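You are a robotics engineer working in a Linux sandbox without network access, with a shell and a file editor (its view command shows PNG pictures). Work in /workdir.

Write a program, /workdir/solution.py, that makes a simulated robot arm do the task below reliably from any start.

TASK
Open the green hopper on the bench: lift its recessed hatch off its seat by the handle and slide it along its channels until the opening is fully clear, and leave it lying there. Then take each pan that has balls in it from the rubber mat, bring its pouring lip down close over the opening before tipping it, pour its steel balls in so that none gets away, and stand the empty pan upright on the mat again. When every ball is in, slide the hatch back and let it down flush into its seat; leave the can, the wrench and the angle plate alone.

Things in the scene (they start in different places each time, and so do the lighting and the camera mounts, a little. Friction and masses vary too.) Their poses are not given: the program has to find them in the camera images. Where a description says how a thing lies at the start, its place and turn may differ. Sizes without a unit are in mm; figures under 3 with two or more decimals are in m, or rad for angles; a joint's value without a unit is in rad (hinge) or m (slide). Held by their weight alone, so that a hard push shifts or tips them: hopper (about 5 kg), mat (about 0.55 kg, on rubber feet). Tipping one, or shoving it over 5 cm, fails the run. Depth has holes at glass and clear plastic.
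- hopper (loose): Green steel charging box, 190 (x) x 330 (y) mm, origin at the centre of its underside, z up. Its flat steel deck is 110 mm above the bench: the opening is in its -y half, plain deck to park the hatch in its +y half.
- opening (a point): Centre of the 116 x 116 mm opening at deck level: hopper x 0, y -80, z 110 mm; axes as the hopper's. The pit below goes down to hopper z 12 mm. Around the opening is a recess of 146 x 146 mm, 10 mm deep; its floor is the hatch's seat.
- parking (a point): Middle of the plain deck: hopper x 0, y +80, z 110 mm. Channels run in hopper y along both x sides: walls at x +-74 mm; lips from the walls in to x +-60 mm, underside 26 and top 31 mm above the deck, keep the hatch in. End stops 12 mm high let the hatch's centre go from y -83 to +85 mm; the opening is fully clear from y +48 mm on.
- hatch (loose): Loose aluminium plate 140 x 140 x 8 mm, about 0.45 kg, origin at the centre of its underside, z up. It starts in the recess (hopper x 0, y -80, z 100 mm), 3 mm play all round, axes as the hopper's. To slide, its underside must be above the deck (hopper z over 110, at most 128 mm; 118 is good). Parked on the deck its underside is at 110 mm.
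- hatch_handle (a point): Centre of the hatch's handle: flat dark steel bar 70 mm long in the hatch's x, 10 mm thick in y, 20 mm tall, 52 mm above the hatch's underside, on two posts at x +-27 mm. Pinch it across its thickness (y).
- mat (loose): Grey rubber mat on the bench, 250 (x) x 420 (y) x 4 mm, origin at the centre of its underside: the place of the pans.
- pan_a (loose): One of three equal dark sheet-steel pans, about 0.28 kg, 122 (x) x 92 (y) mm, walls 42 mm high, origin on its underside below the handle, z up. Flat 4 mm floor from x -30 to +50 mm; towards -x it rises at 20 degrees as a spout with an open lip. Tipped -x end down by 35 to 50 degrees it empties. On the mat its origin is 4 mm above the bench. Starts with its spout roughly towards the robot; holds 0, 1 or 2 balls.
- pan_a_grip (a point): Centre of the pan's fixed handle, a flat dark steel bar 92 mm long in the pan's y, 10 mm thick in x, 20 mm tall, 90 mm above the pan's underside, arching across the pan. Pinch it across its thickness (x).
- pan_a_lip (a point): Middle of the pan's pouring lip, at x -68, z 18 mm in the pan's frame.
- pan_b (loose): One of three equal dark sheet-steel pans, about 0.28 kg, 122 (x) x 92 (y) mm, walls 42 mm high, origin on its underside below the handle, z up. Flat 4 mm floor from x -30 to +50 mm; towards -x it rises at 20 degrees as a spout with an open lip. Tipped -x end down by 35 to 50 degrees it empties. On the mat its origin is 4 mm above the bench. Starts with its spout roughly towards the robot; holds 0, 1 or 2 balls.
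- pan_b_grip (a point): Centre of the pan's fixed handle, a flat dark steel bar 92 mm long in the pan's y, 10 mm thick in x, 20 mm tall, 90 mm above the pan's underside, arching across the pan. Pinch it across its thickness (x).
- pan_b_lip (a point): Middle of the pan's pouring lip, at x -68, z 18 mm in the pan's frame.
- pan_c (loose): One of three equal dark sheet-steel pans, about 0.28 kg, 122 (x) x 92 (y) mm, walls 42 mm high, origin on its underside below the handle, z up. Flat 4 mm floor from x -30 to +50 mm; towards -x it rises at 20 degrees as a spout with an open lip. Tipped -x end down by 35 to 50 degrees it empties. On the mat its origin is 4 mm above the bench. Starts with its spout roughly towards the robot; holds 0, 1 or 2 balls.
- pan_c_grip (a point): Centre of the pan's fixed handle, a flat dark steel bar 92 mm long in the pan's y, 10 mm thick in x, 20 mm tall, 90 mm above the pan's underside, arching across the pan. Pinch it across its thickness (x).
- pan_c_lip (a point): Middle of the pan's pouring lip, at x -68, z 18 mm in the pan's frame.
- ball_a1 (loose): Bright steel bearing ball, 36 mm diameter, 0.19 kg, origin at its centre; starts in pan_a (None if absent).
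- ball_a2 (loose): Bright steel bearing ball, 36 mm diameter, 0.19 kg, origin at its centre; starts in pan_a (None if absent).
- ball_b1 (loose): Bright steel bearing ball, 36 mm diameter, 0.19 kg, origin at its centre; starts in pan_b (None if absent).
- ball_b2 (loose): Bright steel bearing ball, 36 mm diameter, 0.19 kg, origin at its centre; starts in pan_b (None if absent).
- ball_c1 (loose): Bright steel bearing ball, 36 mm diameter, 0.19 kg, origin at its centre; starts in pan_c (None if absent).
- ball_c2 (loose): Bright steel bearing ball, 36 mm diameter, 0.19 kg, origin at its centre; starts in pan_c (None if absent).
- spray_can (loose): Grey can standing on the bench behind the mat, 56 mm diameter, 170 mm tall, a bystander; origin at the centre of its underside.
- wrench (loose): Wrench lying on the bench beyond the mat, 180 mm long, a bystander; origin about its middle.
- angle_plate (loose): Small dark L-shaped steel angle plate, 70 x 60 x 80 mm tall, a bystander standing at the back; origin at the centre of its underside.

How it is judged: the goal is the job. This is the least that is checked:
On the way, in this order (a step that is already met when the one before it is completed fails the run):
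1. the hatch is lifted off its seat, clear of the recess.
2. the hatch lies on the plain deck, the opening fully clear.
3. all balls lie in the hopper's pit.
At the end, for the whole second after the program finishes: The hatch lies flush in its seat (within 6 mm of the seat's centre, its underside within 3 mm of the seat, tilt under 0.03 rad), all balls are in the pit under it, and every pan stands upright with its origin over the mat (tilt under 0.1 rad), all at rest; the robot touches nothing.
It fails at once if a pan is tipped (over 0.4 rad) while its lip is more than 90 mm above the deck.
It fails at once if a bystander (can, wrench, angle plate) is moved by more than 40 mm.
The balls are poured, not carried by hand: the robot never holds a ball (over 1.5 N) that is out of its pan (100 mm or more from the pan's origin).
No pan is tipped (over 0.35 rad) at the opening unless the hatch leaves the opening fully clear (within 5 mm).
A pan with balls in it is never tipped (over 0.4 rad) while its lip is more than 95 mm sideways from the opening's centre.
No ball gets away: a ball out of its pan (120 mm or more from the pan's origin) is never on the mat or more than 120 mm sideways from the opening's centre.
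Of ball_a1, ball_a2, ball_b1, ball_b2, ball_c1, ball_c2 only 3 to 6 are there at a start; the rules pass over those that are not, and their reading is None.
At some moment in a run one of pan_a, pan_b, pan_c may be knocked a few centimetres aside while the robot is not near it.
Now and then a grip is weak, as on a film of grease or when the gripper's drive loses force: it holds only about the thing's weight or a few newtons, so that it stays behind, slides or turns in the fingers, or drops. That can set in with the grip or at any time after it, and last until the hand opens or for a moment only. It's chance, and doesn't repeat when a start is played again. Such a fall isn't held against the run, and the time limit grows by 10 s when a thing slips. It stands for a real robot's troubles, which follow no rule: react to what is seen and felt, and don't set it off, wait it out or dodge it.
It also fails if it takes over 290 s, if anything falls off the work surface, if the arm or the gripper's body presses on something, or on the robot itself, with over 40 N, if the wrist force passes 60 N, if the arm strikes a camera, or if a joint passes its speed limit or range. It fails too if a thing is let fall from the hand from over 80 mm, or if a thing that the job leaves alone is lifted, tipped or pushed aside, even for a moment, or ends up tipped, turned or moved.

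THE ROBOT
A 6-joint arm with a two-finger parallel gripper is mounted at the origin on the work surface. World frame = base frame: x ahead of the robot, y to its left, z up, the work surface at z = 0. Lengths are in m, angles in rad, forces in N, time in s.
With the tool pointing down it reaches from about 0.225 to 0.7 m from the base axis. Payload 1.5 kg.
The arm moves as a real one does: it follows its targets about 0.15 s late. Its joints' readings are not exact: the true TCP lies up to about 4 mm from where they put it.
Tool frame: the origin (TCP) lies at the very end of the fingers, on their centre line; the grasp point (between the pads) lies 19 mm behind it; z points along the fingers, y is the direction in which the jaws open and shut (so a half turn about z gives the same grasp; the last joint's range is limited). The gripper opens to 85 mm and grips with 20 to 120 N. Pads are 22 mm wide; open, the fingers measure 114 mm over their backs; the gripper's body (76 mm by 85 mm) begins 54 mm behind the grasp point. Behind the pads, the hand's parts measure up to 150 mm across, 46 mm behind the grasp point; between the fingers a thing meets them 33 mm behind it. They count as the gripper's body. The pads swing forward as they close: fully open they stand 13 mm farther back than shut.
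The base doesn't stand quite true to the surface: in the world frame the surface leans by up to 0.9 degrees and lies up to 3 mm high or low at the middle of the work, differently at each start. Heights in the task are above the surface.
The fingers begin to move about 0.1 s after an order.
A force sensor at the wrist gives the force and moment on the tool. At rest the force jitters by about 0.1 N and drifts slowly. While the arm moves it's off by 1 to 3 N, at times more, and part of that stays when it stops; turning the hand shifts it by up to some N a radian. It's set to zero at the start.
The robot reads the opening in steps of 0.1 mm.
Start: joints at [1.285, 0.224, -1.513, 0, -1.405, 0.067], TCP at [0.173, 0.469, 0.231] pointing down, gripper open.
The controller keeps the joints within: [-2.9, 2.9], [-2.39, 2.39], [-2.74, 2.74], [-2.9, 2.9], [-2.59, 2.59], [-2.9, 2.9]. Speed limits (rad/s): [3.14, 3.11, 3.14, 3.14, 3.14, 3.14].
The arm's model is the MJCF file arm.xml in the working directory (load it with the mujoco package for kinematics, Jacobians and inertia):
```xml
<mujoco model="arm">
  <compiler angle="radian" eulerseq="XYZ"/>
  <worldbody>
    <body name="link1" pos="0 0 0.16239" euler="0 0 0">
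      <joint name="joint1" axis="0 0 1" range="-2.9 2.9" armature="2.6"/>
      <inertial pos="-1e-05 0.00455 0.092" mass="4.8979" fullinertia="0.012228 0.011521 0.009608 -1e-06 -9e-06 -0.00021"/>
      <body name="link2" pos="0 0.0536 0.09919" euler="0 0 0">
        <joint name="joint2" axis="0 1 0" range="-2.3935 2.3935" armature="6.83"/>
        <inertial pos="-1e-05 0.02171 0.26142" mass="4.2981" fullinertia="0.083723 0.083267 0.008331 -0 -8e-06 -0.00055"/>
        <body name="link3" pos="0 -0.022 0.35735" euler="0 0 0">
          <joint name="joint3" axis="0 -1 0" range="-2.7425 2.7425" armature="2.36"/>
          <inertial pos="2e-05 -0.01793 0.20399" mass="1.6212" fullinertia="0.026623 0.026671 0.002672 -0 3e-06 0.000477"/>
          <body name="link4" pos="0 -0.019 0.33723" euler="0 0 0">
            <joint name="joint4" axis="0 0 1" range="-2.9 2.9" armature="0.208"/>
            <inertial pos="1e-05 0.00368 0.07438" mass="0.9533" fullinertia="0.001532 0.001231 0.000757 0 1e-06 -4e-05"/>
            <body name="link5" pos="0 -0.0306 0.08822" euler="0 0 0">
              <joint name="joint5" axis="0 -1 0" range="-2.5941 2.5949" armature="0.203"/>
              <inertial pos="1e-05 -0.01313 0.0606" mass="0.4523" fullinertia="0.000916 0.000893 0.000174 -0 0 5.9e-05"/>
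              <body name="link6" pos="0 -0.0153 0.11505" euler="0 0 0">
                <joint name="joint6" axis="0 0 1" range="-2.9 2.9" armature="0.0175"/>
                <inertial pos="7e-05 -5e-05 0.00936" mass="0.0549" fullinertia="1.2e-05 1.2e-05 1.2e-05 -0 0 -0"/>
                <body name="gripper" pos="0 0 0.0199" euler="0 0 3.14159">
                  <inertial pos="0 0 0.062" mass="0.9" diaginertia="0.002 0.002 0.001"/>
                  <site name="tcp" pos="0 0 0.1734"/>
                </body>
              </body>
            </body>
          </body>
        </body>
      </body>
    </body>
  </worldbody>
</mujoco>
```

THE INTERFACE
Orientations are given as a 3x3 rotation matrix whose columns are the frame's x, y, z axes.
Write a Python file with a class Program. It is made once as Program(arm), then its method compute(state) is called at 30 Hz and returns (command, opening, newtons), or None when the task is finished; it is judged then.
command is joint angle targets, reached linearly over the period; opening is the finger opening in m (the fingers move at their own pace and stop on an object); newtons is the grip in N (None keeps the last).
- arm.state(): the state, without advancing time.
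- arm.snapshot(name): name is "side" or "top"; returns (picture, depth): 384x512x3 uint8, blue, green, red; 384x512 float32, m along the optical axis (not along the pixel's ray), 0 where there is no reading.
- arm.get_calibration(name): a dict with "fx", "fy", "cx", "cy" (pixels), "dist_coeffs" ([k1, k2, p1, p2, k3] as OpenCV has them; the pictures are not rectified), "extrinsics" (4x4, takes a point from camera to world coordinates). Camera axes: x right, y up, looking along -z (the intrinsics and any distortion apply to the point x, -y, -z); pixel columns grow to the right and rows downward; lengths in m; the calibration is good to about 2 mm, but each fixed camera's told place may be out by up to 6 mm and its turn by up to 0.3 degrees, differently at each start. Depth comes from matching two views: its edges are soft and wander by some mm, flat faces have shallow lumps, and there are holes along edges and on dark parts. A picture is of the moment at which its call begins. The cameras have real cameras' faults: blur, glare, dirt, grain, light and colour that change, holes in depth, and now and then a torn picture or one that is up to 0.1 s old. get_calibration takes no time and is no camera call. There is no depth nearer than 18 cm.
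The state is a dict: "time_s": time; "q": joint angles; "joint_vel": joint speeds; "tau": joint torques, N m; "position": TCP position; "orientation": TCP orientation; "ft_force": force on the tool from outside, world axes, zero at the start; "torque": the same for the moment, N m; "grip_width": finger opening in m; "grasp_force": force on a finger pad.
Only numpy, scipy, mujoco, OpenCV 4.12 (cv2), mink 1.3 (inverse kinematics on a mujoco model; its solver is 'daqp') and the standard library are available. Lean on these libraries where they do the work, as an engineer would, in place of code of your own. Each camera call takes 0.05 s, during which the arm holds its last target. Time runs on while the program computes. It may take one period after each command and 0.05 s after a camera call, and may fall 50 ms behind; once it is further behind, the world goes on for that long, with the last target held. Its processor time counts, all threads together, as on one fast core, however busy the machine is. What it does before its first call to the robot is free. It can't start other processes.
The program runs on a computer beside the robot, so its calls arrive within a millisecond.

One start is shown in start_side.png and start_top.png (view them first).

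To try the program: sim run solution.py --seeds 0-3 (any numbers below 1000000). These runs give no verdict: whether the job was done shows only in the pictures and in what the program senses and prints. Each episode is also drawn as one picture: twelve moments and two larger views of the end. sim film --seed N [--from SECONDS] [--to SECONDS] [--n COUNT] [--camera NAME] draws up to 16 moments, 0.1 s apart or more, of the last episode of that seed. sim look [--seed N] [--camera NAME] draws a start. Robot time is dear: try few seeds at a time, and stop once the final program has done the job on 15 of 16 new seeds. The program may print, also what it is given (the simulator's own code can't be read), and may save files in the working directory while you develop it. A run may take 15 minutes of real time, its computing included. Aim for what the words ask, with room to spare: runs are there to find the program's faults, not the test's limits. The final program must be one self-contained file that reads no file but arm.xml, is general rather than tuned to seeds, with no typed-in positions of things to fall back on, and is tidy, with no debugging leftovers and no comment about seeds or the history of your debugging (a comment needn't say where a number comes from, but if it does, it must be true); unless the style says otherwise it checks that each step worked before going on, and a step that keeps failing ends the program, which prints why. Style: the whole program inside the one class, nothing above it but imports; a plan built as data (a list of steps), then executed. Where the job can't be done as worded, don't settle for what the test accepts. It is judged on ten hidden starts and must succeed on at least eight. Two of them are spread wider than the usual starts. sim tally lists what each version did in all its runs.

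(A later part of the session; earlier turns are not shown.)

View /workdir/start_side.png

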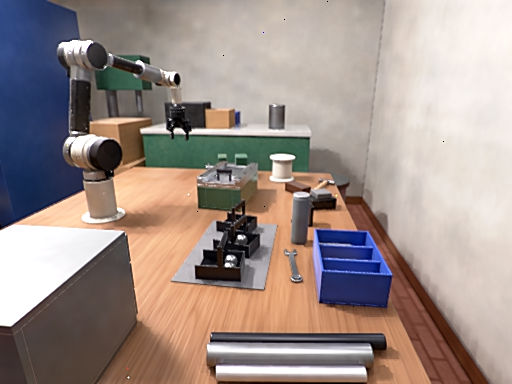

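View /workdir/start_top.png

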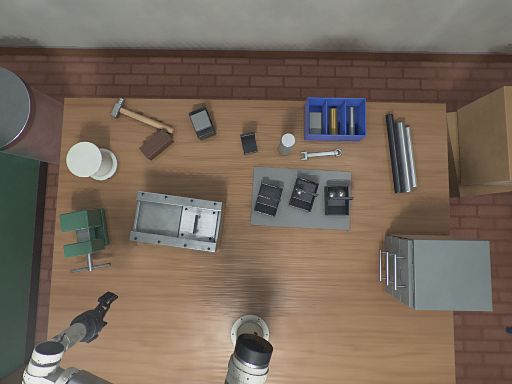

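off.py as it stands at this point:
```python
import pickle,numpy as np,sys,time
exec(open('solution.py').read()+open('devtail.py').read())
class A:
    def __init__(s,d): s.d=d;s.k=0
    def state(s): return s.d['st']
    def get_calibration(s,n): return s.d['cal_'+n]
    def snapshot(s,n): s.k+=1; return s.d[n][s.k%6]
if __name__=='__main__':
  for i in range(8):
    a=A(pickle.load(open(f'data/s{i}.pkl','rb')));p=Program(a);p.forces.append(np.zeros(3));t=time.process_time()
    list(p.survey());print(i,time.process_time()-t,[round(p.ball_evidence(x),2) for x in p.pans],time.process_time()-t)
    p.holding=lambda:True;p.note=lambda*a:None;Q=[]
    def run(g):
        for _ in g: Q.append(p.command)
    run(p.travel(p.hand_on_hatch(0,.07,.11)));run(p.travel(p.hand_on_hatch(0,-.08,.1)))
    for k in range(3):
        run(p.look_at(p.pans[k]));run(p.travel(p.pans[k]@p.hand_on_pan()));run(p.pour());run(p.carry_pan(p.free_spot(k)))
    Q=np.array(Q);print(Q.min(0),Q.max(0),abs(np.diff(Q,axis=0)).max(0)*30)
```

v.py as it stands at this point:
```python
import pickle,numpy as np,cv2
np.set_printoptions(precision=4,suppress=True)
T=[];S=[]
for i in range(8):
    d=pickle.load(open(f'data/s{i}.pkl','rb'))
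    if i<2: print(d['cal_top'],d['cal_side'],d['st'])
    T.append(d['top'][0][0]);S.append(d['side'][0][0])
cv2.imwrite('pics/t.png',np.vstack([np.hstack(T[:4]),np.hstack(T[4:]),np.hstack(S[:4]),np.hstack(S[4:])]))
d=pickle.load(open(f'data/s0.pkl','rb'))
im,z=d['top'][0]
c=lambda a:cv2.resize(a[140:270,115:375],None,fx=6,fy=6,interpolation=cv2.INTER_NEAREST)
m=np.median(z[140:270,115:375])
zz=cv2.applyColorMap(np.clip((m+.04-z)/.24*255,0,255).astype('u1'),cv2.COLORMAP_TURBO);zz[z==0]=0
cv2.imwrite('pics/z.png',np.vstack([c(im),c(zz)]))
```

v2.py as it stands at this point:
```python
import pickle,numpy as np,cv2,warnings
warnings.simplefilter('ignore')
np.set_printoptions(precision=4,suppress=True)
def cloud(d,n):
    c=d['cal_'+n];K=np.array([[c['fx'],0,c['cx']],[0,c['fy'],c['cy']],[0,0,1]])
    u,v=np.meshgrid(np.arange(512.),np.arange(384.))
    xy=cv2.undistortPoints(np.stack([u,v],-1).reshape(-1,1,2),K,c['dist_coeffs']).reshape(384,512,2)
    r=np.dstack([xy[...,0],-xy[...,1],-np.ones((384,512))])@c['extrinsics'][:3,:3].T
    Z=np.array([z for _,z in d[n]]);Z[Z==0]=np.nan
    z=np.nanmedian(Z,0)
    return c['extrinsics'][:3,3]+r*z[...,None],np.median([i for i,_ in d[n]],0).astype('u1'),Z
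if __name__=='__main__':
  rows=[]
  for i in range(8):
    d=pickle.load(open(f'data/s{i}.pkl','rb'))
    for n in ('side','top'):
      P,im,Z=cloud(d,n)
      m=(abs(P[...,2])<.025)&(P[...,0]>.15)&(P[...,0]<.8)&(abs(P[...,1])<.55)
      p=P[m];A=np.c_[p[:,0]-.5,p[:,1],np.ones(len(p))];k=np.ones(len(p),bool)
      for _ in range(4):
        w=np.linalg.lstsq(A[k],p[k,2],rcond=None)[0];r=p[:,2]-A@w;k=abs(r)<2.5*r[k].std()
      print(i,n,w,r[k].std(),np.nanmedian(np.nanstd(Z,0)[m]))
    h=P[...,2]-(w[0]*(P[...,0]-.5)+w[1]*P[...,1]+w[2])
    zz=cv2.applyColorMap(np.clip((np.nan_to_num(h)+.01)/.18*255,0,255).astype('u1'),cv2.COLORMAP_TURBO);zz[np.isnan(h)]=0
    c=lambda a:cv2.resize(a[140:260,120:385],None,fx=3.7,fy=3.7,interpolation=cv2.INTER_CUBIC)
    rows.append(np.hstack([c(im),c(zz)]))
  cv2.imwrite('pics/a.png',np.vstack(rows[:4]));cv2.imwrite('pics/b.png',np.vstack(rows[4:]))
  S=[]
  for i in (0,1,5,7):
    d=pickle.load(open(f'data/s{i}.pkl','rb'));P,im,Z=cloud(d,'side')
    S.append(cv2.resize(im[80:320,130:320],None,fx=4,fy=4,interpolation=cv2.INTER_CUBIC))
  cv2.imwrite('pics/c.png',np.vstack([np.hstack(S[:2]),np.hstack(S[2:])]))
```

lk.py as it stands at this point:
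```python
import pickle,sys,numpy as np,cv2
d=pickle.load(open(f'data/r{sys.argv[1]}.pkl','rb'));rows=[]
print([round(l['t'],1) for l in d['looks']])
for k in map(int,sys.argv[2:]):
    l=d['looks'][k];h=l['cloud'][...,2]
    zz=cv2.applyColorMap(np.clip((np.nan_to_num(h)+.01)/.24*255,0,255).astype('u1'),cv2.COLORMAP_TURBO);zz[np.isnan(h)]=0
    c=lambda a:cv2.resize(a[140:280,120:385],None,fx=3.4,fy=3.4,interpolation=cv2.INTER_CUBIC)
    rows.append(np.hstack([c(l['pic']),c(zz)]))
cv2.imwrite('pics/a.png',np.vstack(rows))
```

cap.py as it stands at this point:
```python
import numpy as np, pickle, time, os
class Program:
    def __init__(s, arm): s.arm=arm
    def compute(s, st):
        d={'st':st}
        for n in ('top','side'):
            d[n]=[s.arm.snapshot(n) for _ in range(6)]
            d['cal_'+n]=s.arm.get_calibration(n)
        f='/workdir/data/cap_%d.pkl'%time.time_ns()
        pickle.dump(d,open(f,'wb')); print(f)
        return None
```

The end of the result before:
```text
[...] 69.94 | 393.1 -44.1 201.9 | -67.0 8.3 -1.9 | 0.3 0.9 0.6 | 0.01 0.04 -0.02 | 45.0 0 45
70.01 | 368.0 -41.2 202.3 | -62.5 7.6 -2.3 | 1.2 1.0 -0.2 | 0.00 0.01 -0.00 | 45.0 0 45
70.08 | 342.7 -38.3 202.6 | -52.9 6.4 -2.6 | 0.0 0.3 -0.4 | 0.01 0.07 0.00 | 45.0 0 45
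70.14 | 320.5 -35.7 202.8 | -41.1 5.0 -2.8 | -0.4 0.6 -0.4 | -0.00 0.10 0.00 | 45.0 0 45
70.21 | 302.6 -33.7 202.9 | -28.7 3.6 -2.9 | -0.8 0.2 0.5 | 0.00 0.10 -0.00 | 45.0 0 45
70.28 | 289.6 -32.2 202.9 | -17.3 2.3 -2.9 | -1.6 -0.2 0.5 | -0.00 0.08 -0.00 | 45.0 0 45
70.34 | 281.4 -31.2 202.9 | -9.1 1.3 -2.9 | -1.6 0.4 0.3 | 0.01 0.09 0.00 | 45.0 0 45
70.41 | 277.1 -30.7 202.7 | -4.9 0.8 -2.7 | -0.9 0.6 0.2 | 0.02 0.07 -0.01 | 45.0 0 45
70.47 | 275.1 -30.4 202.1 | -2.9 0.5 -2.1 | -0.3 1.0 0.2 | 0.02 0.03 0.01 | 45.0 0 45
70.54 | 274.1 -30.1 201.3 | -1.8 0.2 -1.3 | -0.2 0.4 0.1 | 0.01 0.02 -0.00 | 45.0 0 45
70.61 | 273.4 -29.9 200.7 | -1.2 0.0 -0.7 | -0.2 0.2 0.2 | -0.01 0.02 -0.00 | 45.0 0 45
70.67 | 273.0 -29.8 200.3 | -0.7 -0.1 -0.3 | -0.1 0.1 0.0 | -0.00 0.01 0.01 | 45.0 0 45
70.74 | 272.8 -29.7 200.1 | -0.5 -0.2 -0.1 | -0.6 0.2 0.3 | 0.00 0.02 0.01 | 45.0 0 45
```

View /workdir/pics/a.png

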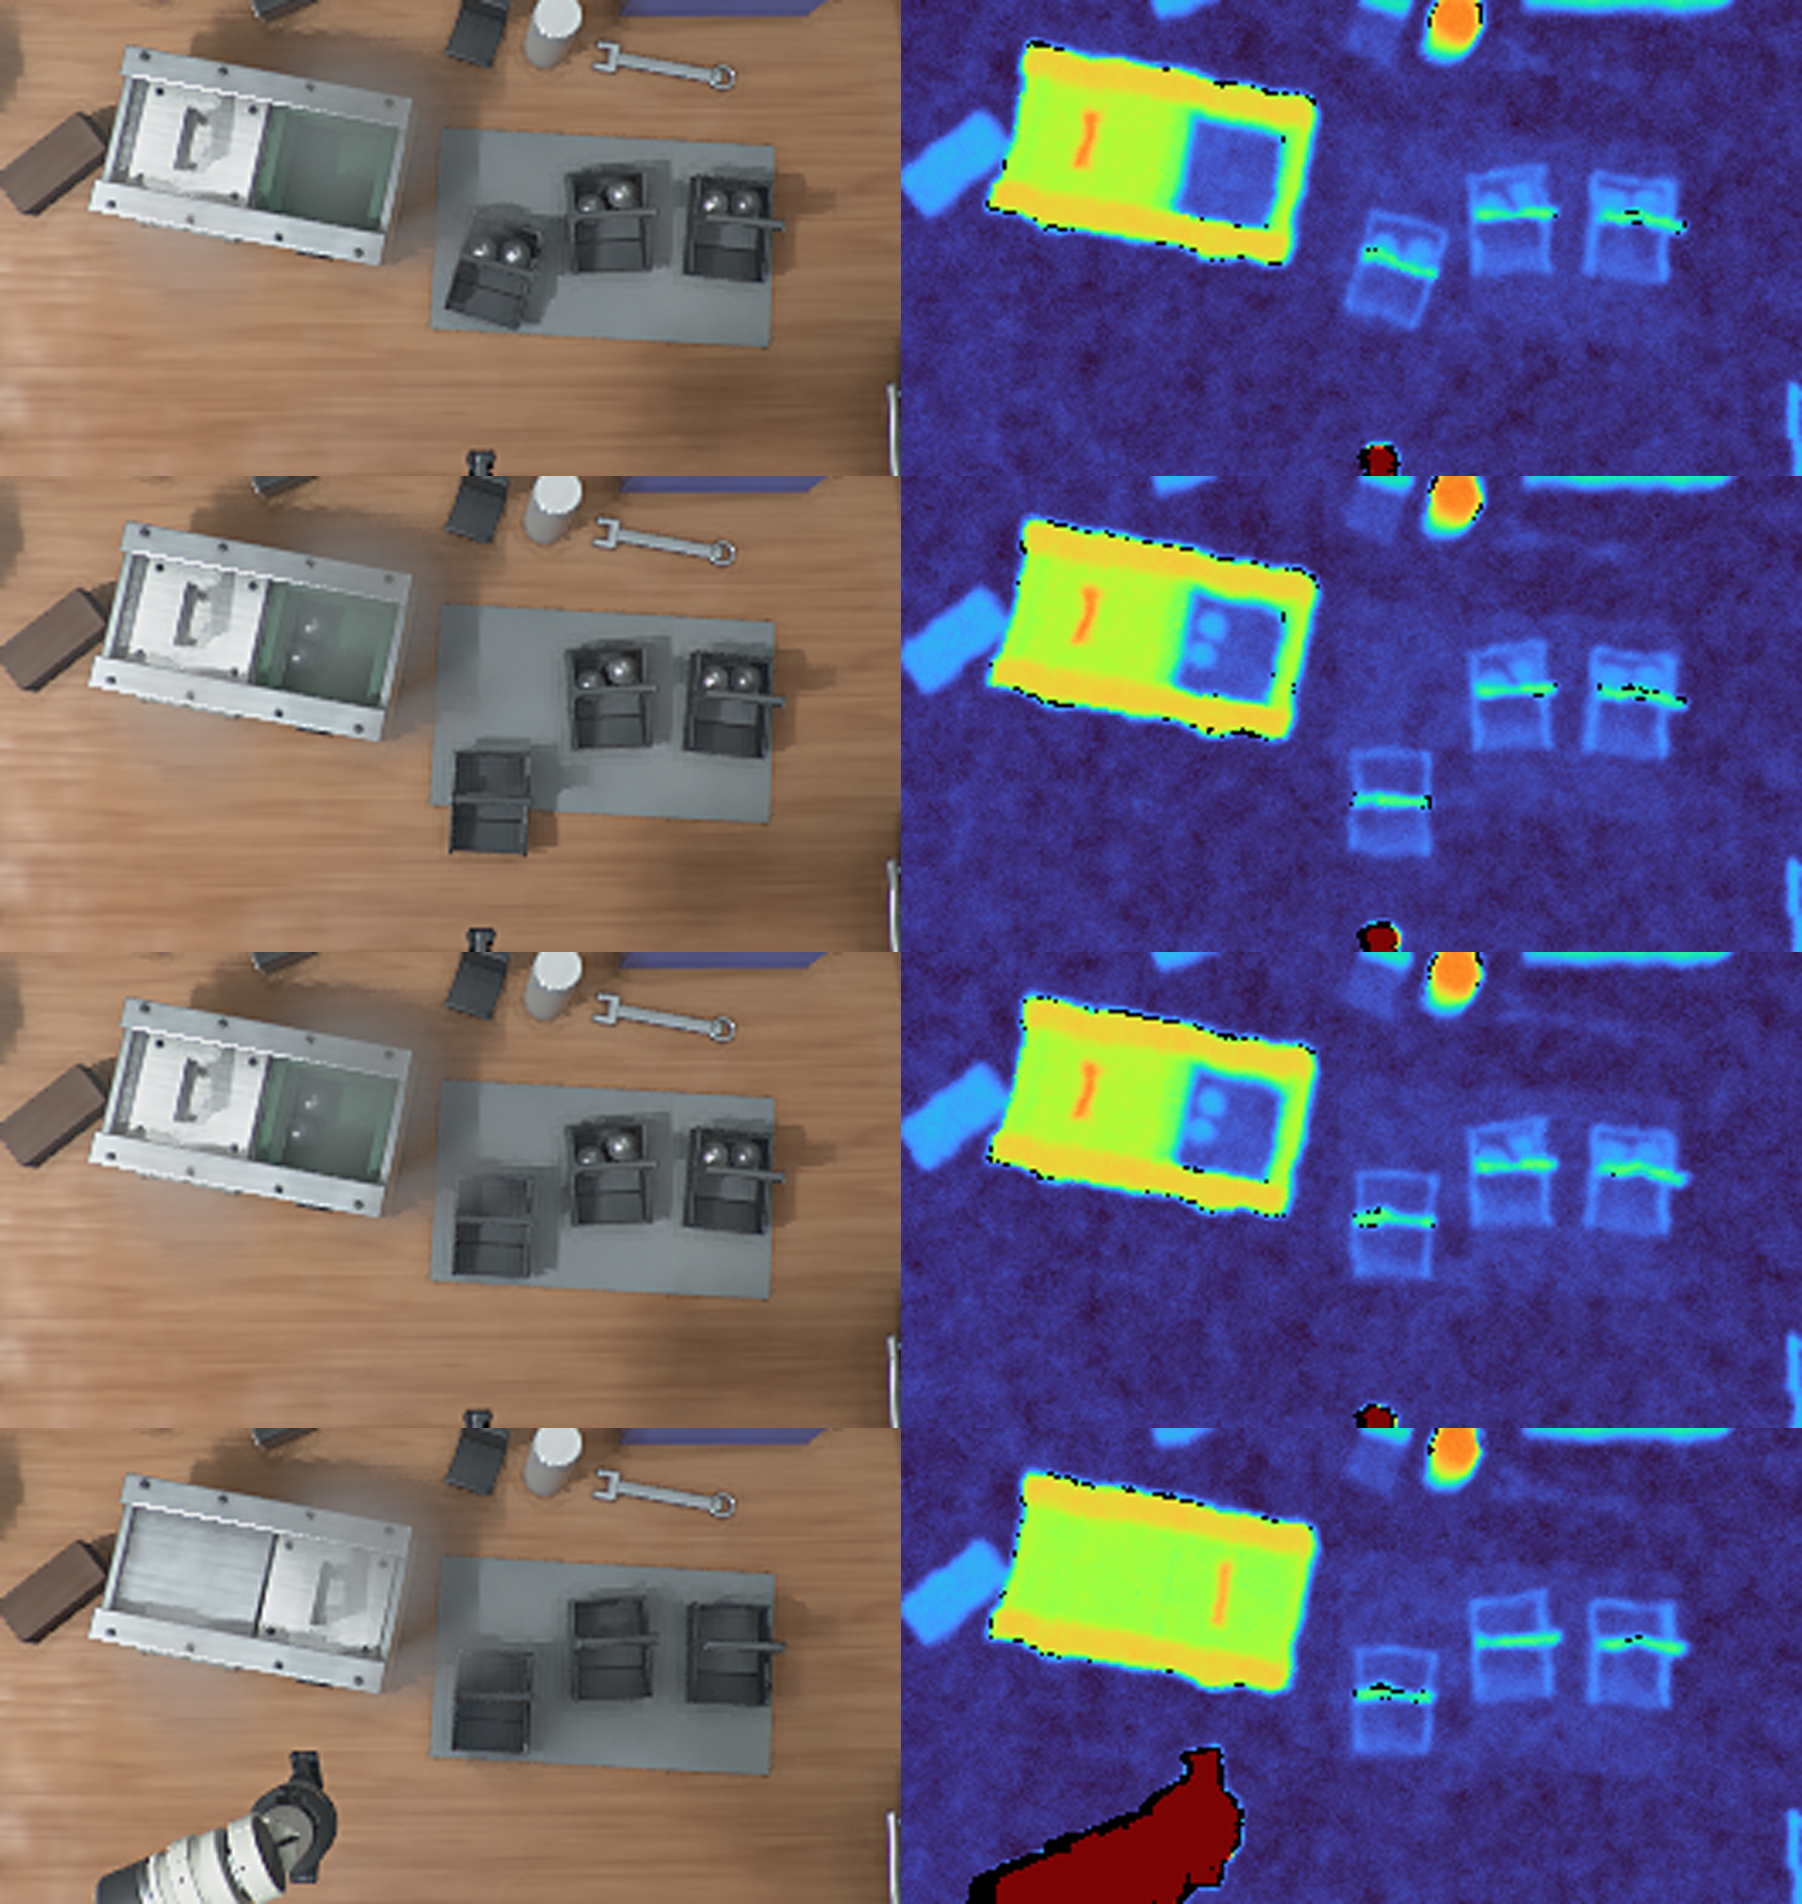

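```bash
cd /workdir; sed -i "s/for n in ('top','side')/for n in ('top',)/" cap.py; sim run cap.py --seeds 8-27 > cap.out; python - <<'E'
import re,os
t=open('cap.out').read()
for s,f in re.findall(r'seed (\d+): ran.*?(/workdir/data/cap_\d+.pkl)',t,re.S): os.rename(f,f'data/s{s}.pkl')
E
cat > ds.py <<'E'
from off import *
D=[];T=[]
for i in range(28):
    a=A(pickle.load(open(f'data/s{i}.pkl','rb')));p=Program(a);p.forces.append(np.zeros(3));N=[];p.note=lambda*a:N.append(a)
    list(p.survey())
    print(i,'hop',p.hopper[:2,3],'%.2f miss %.4f rpark %.3f'%(p.yaw(p.hopper),N[0][3],np.linalg.norm(p.apply(p.hopper,[0,.07,0]))),'mat',p.mat[:2,3],'%.2f'%p.yaw(p.mat),np.round(N[2][3],3),'yaw-az',np.round([p.yaw(x)-np.arctan2(x[1,3],x[0,3]) for x in p.pans],2),N[1][1])
    for x in p.pans: D.append(dict(cloud=p.cloud.astype('f4'),pic=p.picture.astype('u1'),eye=p.eye,rays=p.rays.astype('f4'),pan=x,name=f's{i}'))
    im=p.picture.astype('u1').copy();flat=p.eye+p.rays*((.004-p.eye[2])/p.rays[...,2:])
    m=(p.gap(p.MAT,p.mat,flat)<0).astype('u1');im[cv2.morphologyEx(m,cv2.MORPH_GRADIENT,np.ones((2,2)))>0]=0,255,0
    T.append(im[100:290,100:420])
cv2.imwrite('pics/b.png',cv2.resize(np.vstack([np.hstack(T[k:k+4]) for k in range(0,28,4)]),None,fx=1.4,fy=1.4))
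for r in ('770855','586199','819938','556033'):
    d=pickle.load(open(f'data/r{r}.pkl','rb'));l=d['looks'][-1]
    for x in d['pans']: D.append(dict(cloud=l['cloud'],pic=l['pic'],eye=d['eye'],rays=d['rays'],pan=x,name='E'))
pickle.dump(D,open('data/ds.pkl','wb'))
E
OMP_NUM_THREADS=1 python ds.py
cat > ev.py <<'E'
from off import *
D=pickle.load(open('data/ds.pkl','rb'));p=Program(A(pickle.load(open(f'data/s0.pkl','rb'))))
def morph(p,pan,r):
    window,_=p.window(p.PAN,pan,0.01)
    h=p.cloud[window][...,2]-pan[2,3]
    h=h[tuple(ndimage.distance_transform_edt(np.isnan(h),return_distances=False,return_indices=True))]
    h=cv2.resize(h.astype('f4'),None,fx=3,fy=3)
    rays=p.fine_rays(window);pt=p.apply(np.linalg.inv(pan),p.eye+rays*((pan[2,3]+.03-p.eye[2])/rays[...,2:]))
    px=np.linalg.norm(pt[0,0]-pt[0,1]);n=int(r/px)+1;k=(np.hypot(*np.mgrid[-n:n+1,-n:n+1])*px<r).astype('u1')
    return cv2.erode(h,k)[(abs(pt[...,0])<.036)&(abs(pt[...,1])<.026)].max()*1e3
R=[]
for d in D:
    p.cloud,p.eye,p.rays=d['cloud'],d['eye'],d['rays']
    w,_=p.window(p.PAN,d['pan'],0)
    im=cv2.resize(cv2.convertScaleAbs(d['pic'][w],alpha=1.5),(160,160),interpolation=cv2.INTER_CUBIC)
    v=(morph(p,d['pan'],.013),morph(p,d['pan'],.011),p.ball_evidence(d['pan']))
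    im=np.vstack([im,np.zeros((20,160,3),'u1')]);cv2.putText(im,d['name']+' %.0f %.0f %.2f'%v,(0,175),0,.55,(0,255,255),1)
    R.append((v[0],im))
R=[x[1] for x in sorted(R,key=lambda x:x[0])]
cv2.imwrite('pics/a.png',np.vstack([np.hstack(R[k:k+12]) for k in range(0,96,12)]))
E
python ev.py
```

View /workdir/pics/a.png

View /workdir/pics/b.png

```text
0 hop [0.6355 0.2185] -0.20 miss 0.0058 rpark 0.710 mat [ 0.544 -0.188] -0.05 [-0.08  -0.1   -0.059] yaw-az [-0.2   0.34  0.39] [(0.0063, 1.0), (0.0061, 1.0), (0.0062, 1.0), (0.0137, 0.0), (0.0149, 0.0), (0.01, 0.5)]
1 hop [0.6201 0.1929] 0.18 miss 0.0051 rpark 0.661 mat [ 0.492 -0.268] 0.00 [-0.076 -0.094 -0.072] yaw-az [0.1  0.53 1.04] [(0.0067, 1.0), (0.0077, 1.0), (0.0061, 1.0), (0.0192, 0.5), (0.0119, 0.12), (0.0132, 0.0)]
2 hop [0.6633 0.1549] -0.16 miss 0.0056 rpark 0.710 mat [ 0.532 -0.328] -0.05 [-0.074 -0.09  -0.07 ] yaw-az [0.06 0.56 0.88] [(0.0059, 1.0), (0.0061, 1.0), (0.0055, 1.0), (0.0128, 0.12), (0.0141, 0.0), (0.0126, 0.0)]
3 hop [0.467  0.3003] 0.03 miss 0.0053 rpark 0.594 mat [ 0.548 -0.188] 0.00 [-0.063 -0.105 -0.068] yaw-az [-0.05  0.21  0.89] [(0.0062, 1.0), (0.0065, 1.0), (0.0062, 1.0), (0.0111, 0.62), (0.0212, 0.88), (0.0123, 0.0)]
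4 hop [0.5912 0.281 ] -0.17 miss 0.0055 rpark 0.697 mat [ 0.572 -0.256] 0.00 [-0.063 -0.091 -0.074] yaw-az [0.29 0.29 0.33] [(0.0053, 1.0), (0.0043, 1.0), (0.005, 1.0), (0.0106, 0.62), (0.0124, 0.0), (0.0123, 0.0)]
5 hop [0.4959 0.2971] -0.09 miss 0.0039 rpark 0.622 mat [ 0.476 -0.2  ] -0.05 [-0.074 -0.115 -0.076] yaw-az [0.38 0.06 0.28] [(0.0051, 1.0), (0.0065, 1.0), (0.007, 1.0), (0.0114, 0.38), (0.012, 0.0), (0.0113, 0.0)]
6 hop [0.6501 0.1975] -0.05 miss 0.0052 rpark 0.706 mat [ 0.584 -0.292] 0.05 [-0.078 -0.082 -0.077] yaw-az [0.27 0.57 0.87] [(0.0053, 1.0), (0.0043, 1.0), (0.0077, 0.62), (0.0121, 0.5), (0.02, 0.62), (0.013, 0.0)]
7 hop [0.5827 0.1625] -0.11 miss 0.0046 rpark 0.634 mat [ 0.512 -0.248] 0.00 [-0.077 -0.091 -0.069] yaw-az [-0.11  0.73  0.68] [(0.0053, 1.0), (0.0072, 1.0), (0.0058, 1.0), (0.0126, 0.0), (0.0131, 0.0), (0.0128, 0.0)]
8 hop [0.513  0.1724] 0.11 miss 0.0043 rpark 0.560 mat [ 0.532 -0.284] -0.05 [-0.078 -0.102 -0.062] yaw-az [0.06 0.55 0.58] [(0.0042, 0.88), (0.0052, 1.0), (0.0069, 1.0), (0.0112, 0.5), (0.0132, 0.0), (0.0138, 0.0)]
9 hop [0.6032 0.2384] 0.11 miss 0.0049 rpark 0.670 mat [ 0.548 -0.248] -0.05 [-0.066 -0.104 -0.076] yaw-az [0.51 0.56 0.79] [(0.0045, 1.0), (0.0056, 1.0), (0.0059, 1.0), (0.0113, 0.62), (0.0123, 0.0), (0.0205, 0.62)]
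10 hop [0.5945 0.2089] -0.14 miss 0.0048 rpark 0.666 mat [ 0.48  -0.292] 0.00 [-0.067 -0.089 -0.068] yaw-az [0.58 0.86 0.99] [(0.006, 1.0), (0.0054, 1.0), (0.0062, 1.0), (0.0111, 0.62), (0.0116, 0.0), (0.0218, 0.88)]
11 hop [0.6163 0.1623] -0.19 miss 0.0054 rpark 0.671 mat [ 0.516 -0.284] 0.00 [-0.077 -0.113 -0.064] yaw-az [0.28 0.71 0.68] [(0.0046, 1.0), (0.0055, 1.0), (0.0046, 0.88), (0.0864, 0.0), (0.0103, 0.75), (0.0199, 1.0)]
12 hop [0.4714 0.1562] -0.13 miss 0.0045 rpark 0.531 mat [ 0.496 -0.296] 0.00 [-0.066 -0.118 -0.062] yaw-az [0.1  0.78 0.7 ] [(0.0047, 1.0), (0.0061, 1.0), (0.0053, 1.0), (0.0126, 0.0), (0.021, 0.88), (0.0142, 0.0)]
13 hop [0.5529 0.3279] -0.09 miss 0.0045 rpark 0.686 mat [ 0.524 -0.092] 0.05 [-0.069 -0.123 -0.066] yaw-az [-0.02  0.18  0.48] [(0.0066, 1.0), (0.0058, 1.0), (0.0066, 1.0), (0.0192, 1.0), (0.0127, 0.0), (0.0113, 0.0)]
14 hop [0.5657 0.2457] 0.15 miss 0.0050 rpark 0.638 mat [ 0.52  -0.244] -0.05 [-0.065 -0.099 -0.071] yaw-az [0.08 0.27 0.57] [(0.0057, 1.0), (0.0047, 1.0), (0.005, 1.0), (0.0115, 0.62), (0.0205, 1.0), (0.0145, 0.0)]
15 hop [0.513  0.2025] -0.19 miss 0.0046 rpark 0.592 mat [ 0.492 -0.288] 0.05 [-0.066 -0.114 -0.073] yaw-az [0.63 0.9  1.04] [(0.0058, 1.0), (0.0078, 1.0), (0.0057, 1.0), (0.0124, 0.0), (0.0131, 0.0), (0.0144, 0.0)]
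16 hop [0.4968 0.1204] -0.07 miss 0.0044 rpark 0.536 mat [ 0.516 -0.32 ] 0.00 [-0.077 -0.118 -0.068] yaw-az [0.29 0.43 1.08] [(0.0051, 1.0), (0.0052, 1.0), (0.0069, 1.0), (0.0109, 0.62), (0.0122, 0.0), (0.0204, 0.62)]
17 hop [0.5602 0.2231] -0.05 miss 0.0043 rpark 0.635 mat [ 0.544 -0.216] 0.00 [-0.075 -0.123 -0.074] yaw-az [-0.07  0.37  0.24] [(0.0058, 1.0), (0.0055, 1.0), (0.0057, 1.0), (0.0119, 0.0), (0.0124, 0.0), (0.0114, 0.12)]
18 hop [0.5581 0.2039] -0.17 miss 0.0041 rpark 0.632 mat [ 0.564 -0.232] 0.00 [-0.069 -0.111 -0.077] yaw-az [-0.13  0.07  0.67] [(0.0053, 1.0), (0.006, 1.0), (0.0048, 1.0), (0.0115, 0.38), (0.0141, 0.0), (0.0115, 0.0)]
19 hop [0.5594 0.2945] -0.17 miss 0.0044 rpark 0.677 mat [ 0.56  -0.272] 0.00 [-0.077 -0.115 -0.07 ] yaw-az [0.34 0.46 0.92] [(0.0059, 1.0), (0.0054, 0.88), (0.0061, 1.0), (0.0111, 0.38), (0.012, 0.0), (0.0144, 0.0)]
20 hop [0.5193 0.2881] 0.02 miss 0.0042 rpark 0.630 mat [ 0.54  -0.188] 0.00 [-0.069 -0.105 -0.062] yaw-az [-0.21  0.57  0.23] [(0.005, 1.0), (0.0056, 1.0), (0.0043, 1.0), (0.0111, 0.38), (0.0207, 0.88), (0.0126, 0.0)]
21 hop [0.6555 0.15  ] -0.17 miss 0.0045 rpark 0.702 mat [ 0.524 -0.28 ] 0.00 [-0.066 -0.097 -0.066] yaw-az [0.41 0.42 0.32] [(0.006, 1.0), (0.0067, 1.0), (0.005, 1.0), (0.0209, 1.0), (0.013, 0.0), (0.0105, 0.12)]
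22 hop [0.5909 0.1686] 0.06 miss 0.0047 rpark 0.633 mat [ 0.452 -0.312] -0.05 [-0.075 -0.115 -0.068] yaw-az [0.53 0.83 0.78] [(0.0056, 1.0), (0.0046, 1.0), (0.0067, 1.0), (0.0111, 0.62), (0.0123, 0.0), (0.0123, 0.0)]
23 hop [0.6235 0.1831] -0.16 miss 0.0050 rpark 0.683 mat [ 0.576 -0.232] 0.00 [-0.068 -0.123 -0.069] yaw-az [0.31 0.66 0.46] [(0.0054, 1.0), (0.0056, 1.0), (0.0055, 1.0), (0.0122, 0.0), (0.02, 0.88), (0.0106, 0.38)]
24 hop [0.4801 0.2768] 0.01 miss 0.0046 rpark 0.592 mat [ 0.572 -0.16 ] 0.00 [-0.071 -0.082 -0.061] yaw-az [0.13 0.07 0.36] [(0.004, 1.0), (0.005, 1.0), (0.0049, 1.0), (0.0134, 0.0), (0.0126, 0.0), (0.0123, 0.5)]
25 hop [0.5988 0.2025] -0.05 miss 0.0053 rpark 0.661 mat [ 0.56  -0.292] 0.05 [-0.077 -0.122 -0.075] yaw-az [0.29 0.59 0.76] [(0.0043, 1.0), (0.0058, 1.0), (0.0047, 1.0), (0.0106, 0.5), (0.0142, 0.0), (0.0117, 0.0)]
26 hop [0.5879 0.3212] 0.08 miss 0.0050 rpark 0.701 mat [ 0.56  -0.148] 0.00 [-0.066 -0.124 -0.068] yaw-az [-0.19  0.54  0.69] [(0.0053, 1.0), (0.0048, 1.0), (0.0056, 1.0), (0.0704, 0.0), (0.0108, 0.62), (0.0119, 0.0)]
27 hop [0.6142 0.2204] -0.07 miss 0.0053 rpark 0.684 mat [ 0.512 -0.28 ] -0.05 [-0.067 -0.111 -0.075] yaw-az [0.2  0.36 0.53] [(0.0055, 1.0), (0.0046, 1.0), (0.0051, 1.0), (0.0108, 0.62), (0.1429, 0.0), (0.0122, 0.0)]
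/workdir/ev.py:9: RuntimeWarning: divide by zero encountered in scalar divide
  px=np.linalg.norm(pt[0,0]-pt[0,1]);n=int(r/px)+1;k=(np.hypot(*np.mgrid[-n:n+1,-n:n+1])*px<r).astype('u1')
Traceback (most recent call last):
  File "/workdir/ev.py", line 16, in <module>
    v=(morph(p,d['pan'],.013),morph(p,d['pan'],.011),p.ball_evidence(d['pan']))
       ~~~~~^^^^^^^^^^^^^^^^^
  File "/workdir/ev.py", line 9, in morph
    px=np.linalg.norm(pt[0,0]-pt[0,1]);n=int(r/px)+1;k=(np.hypot(*np.mgrid[-n:n+1,-n:n+1])*px<r).astype('u1')
                                         ~~~^^^^^^
OverflowError: cannot convert float infinity to integer
```

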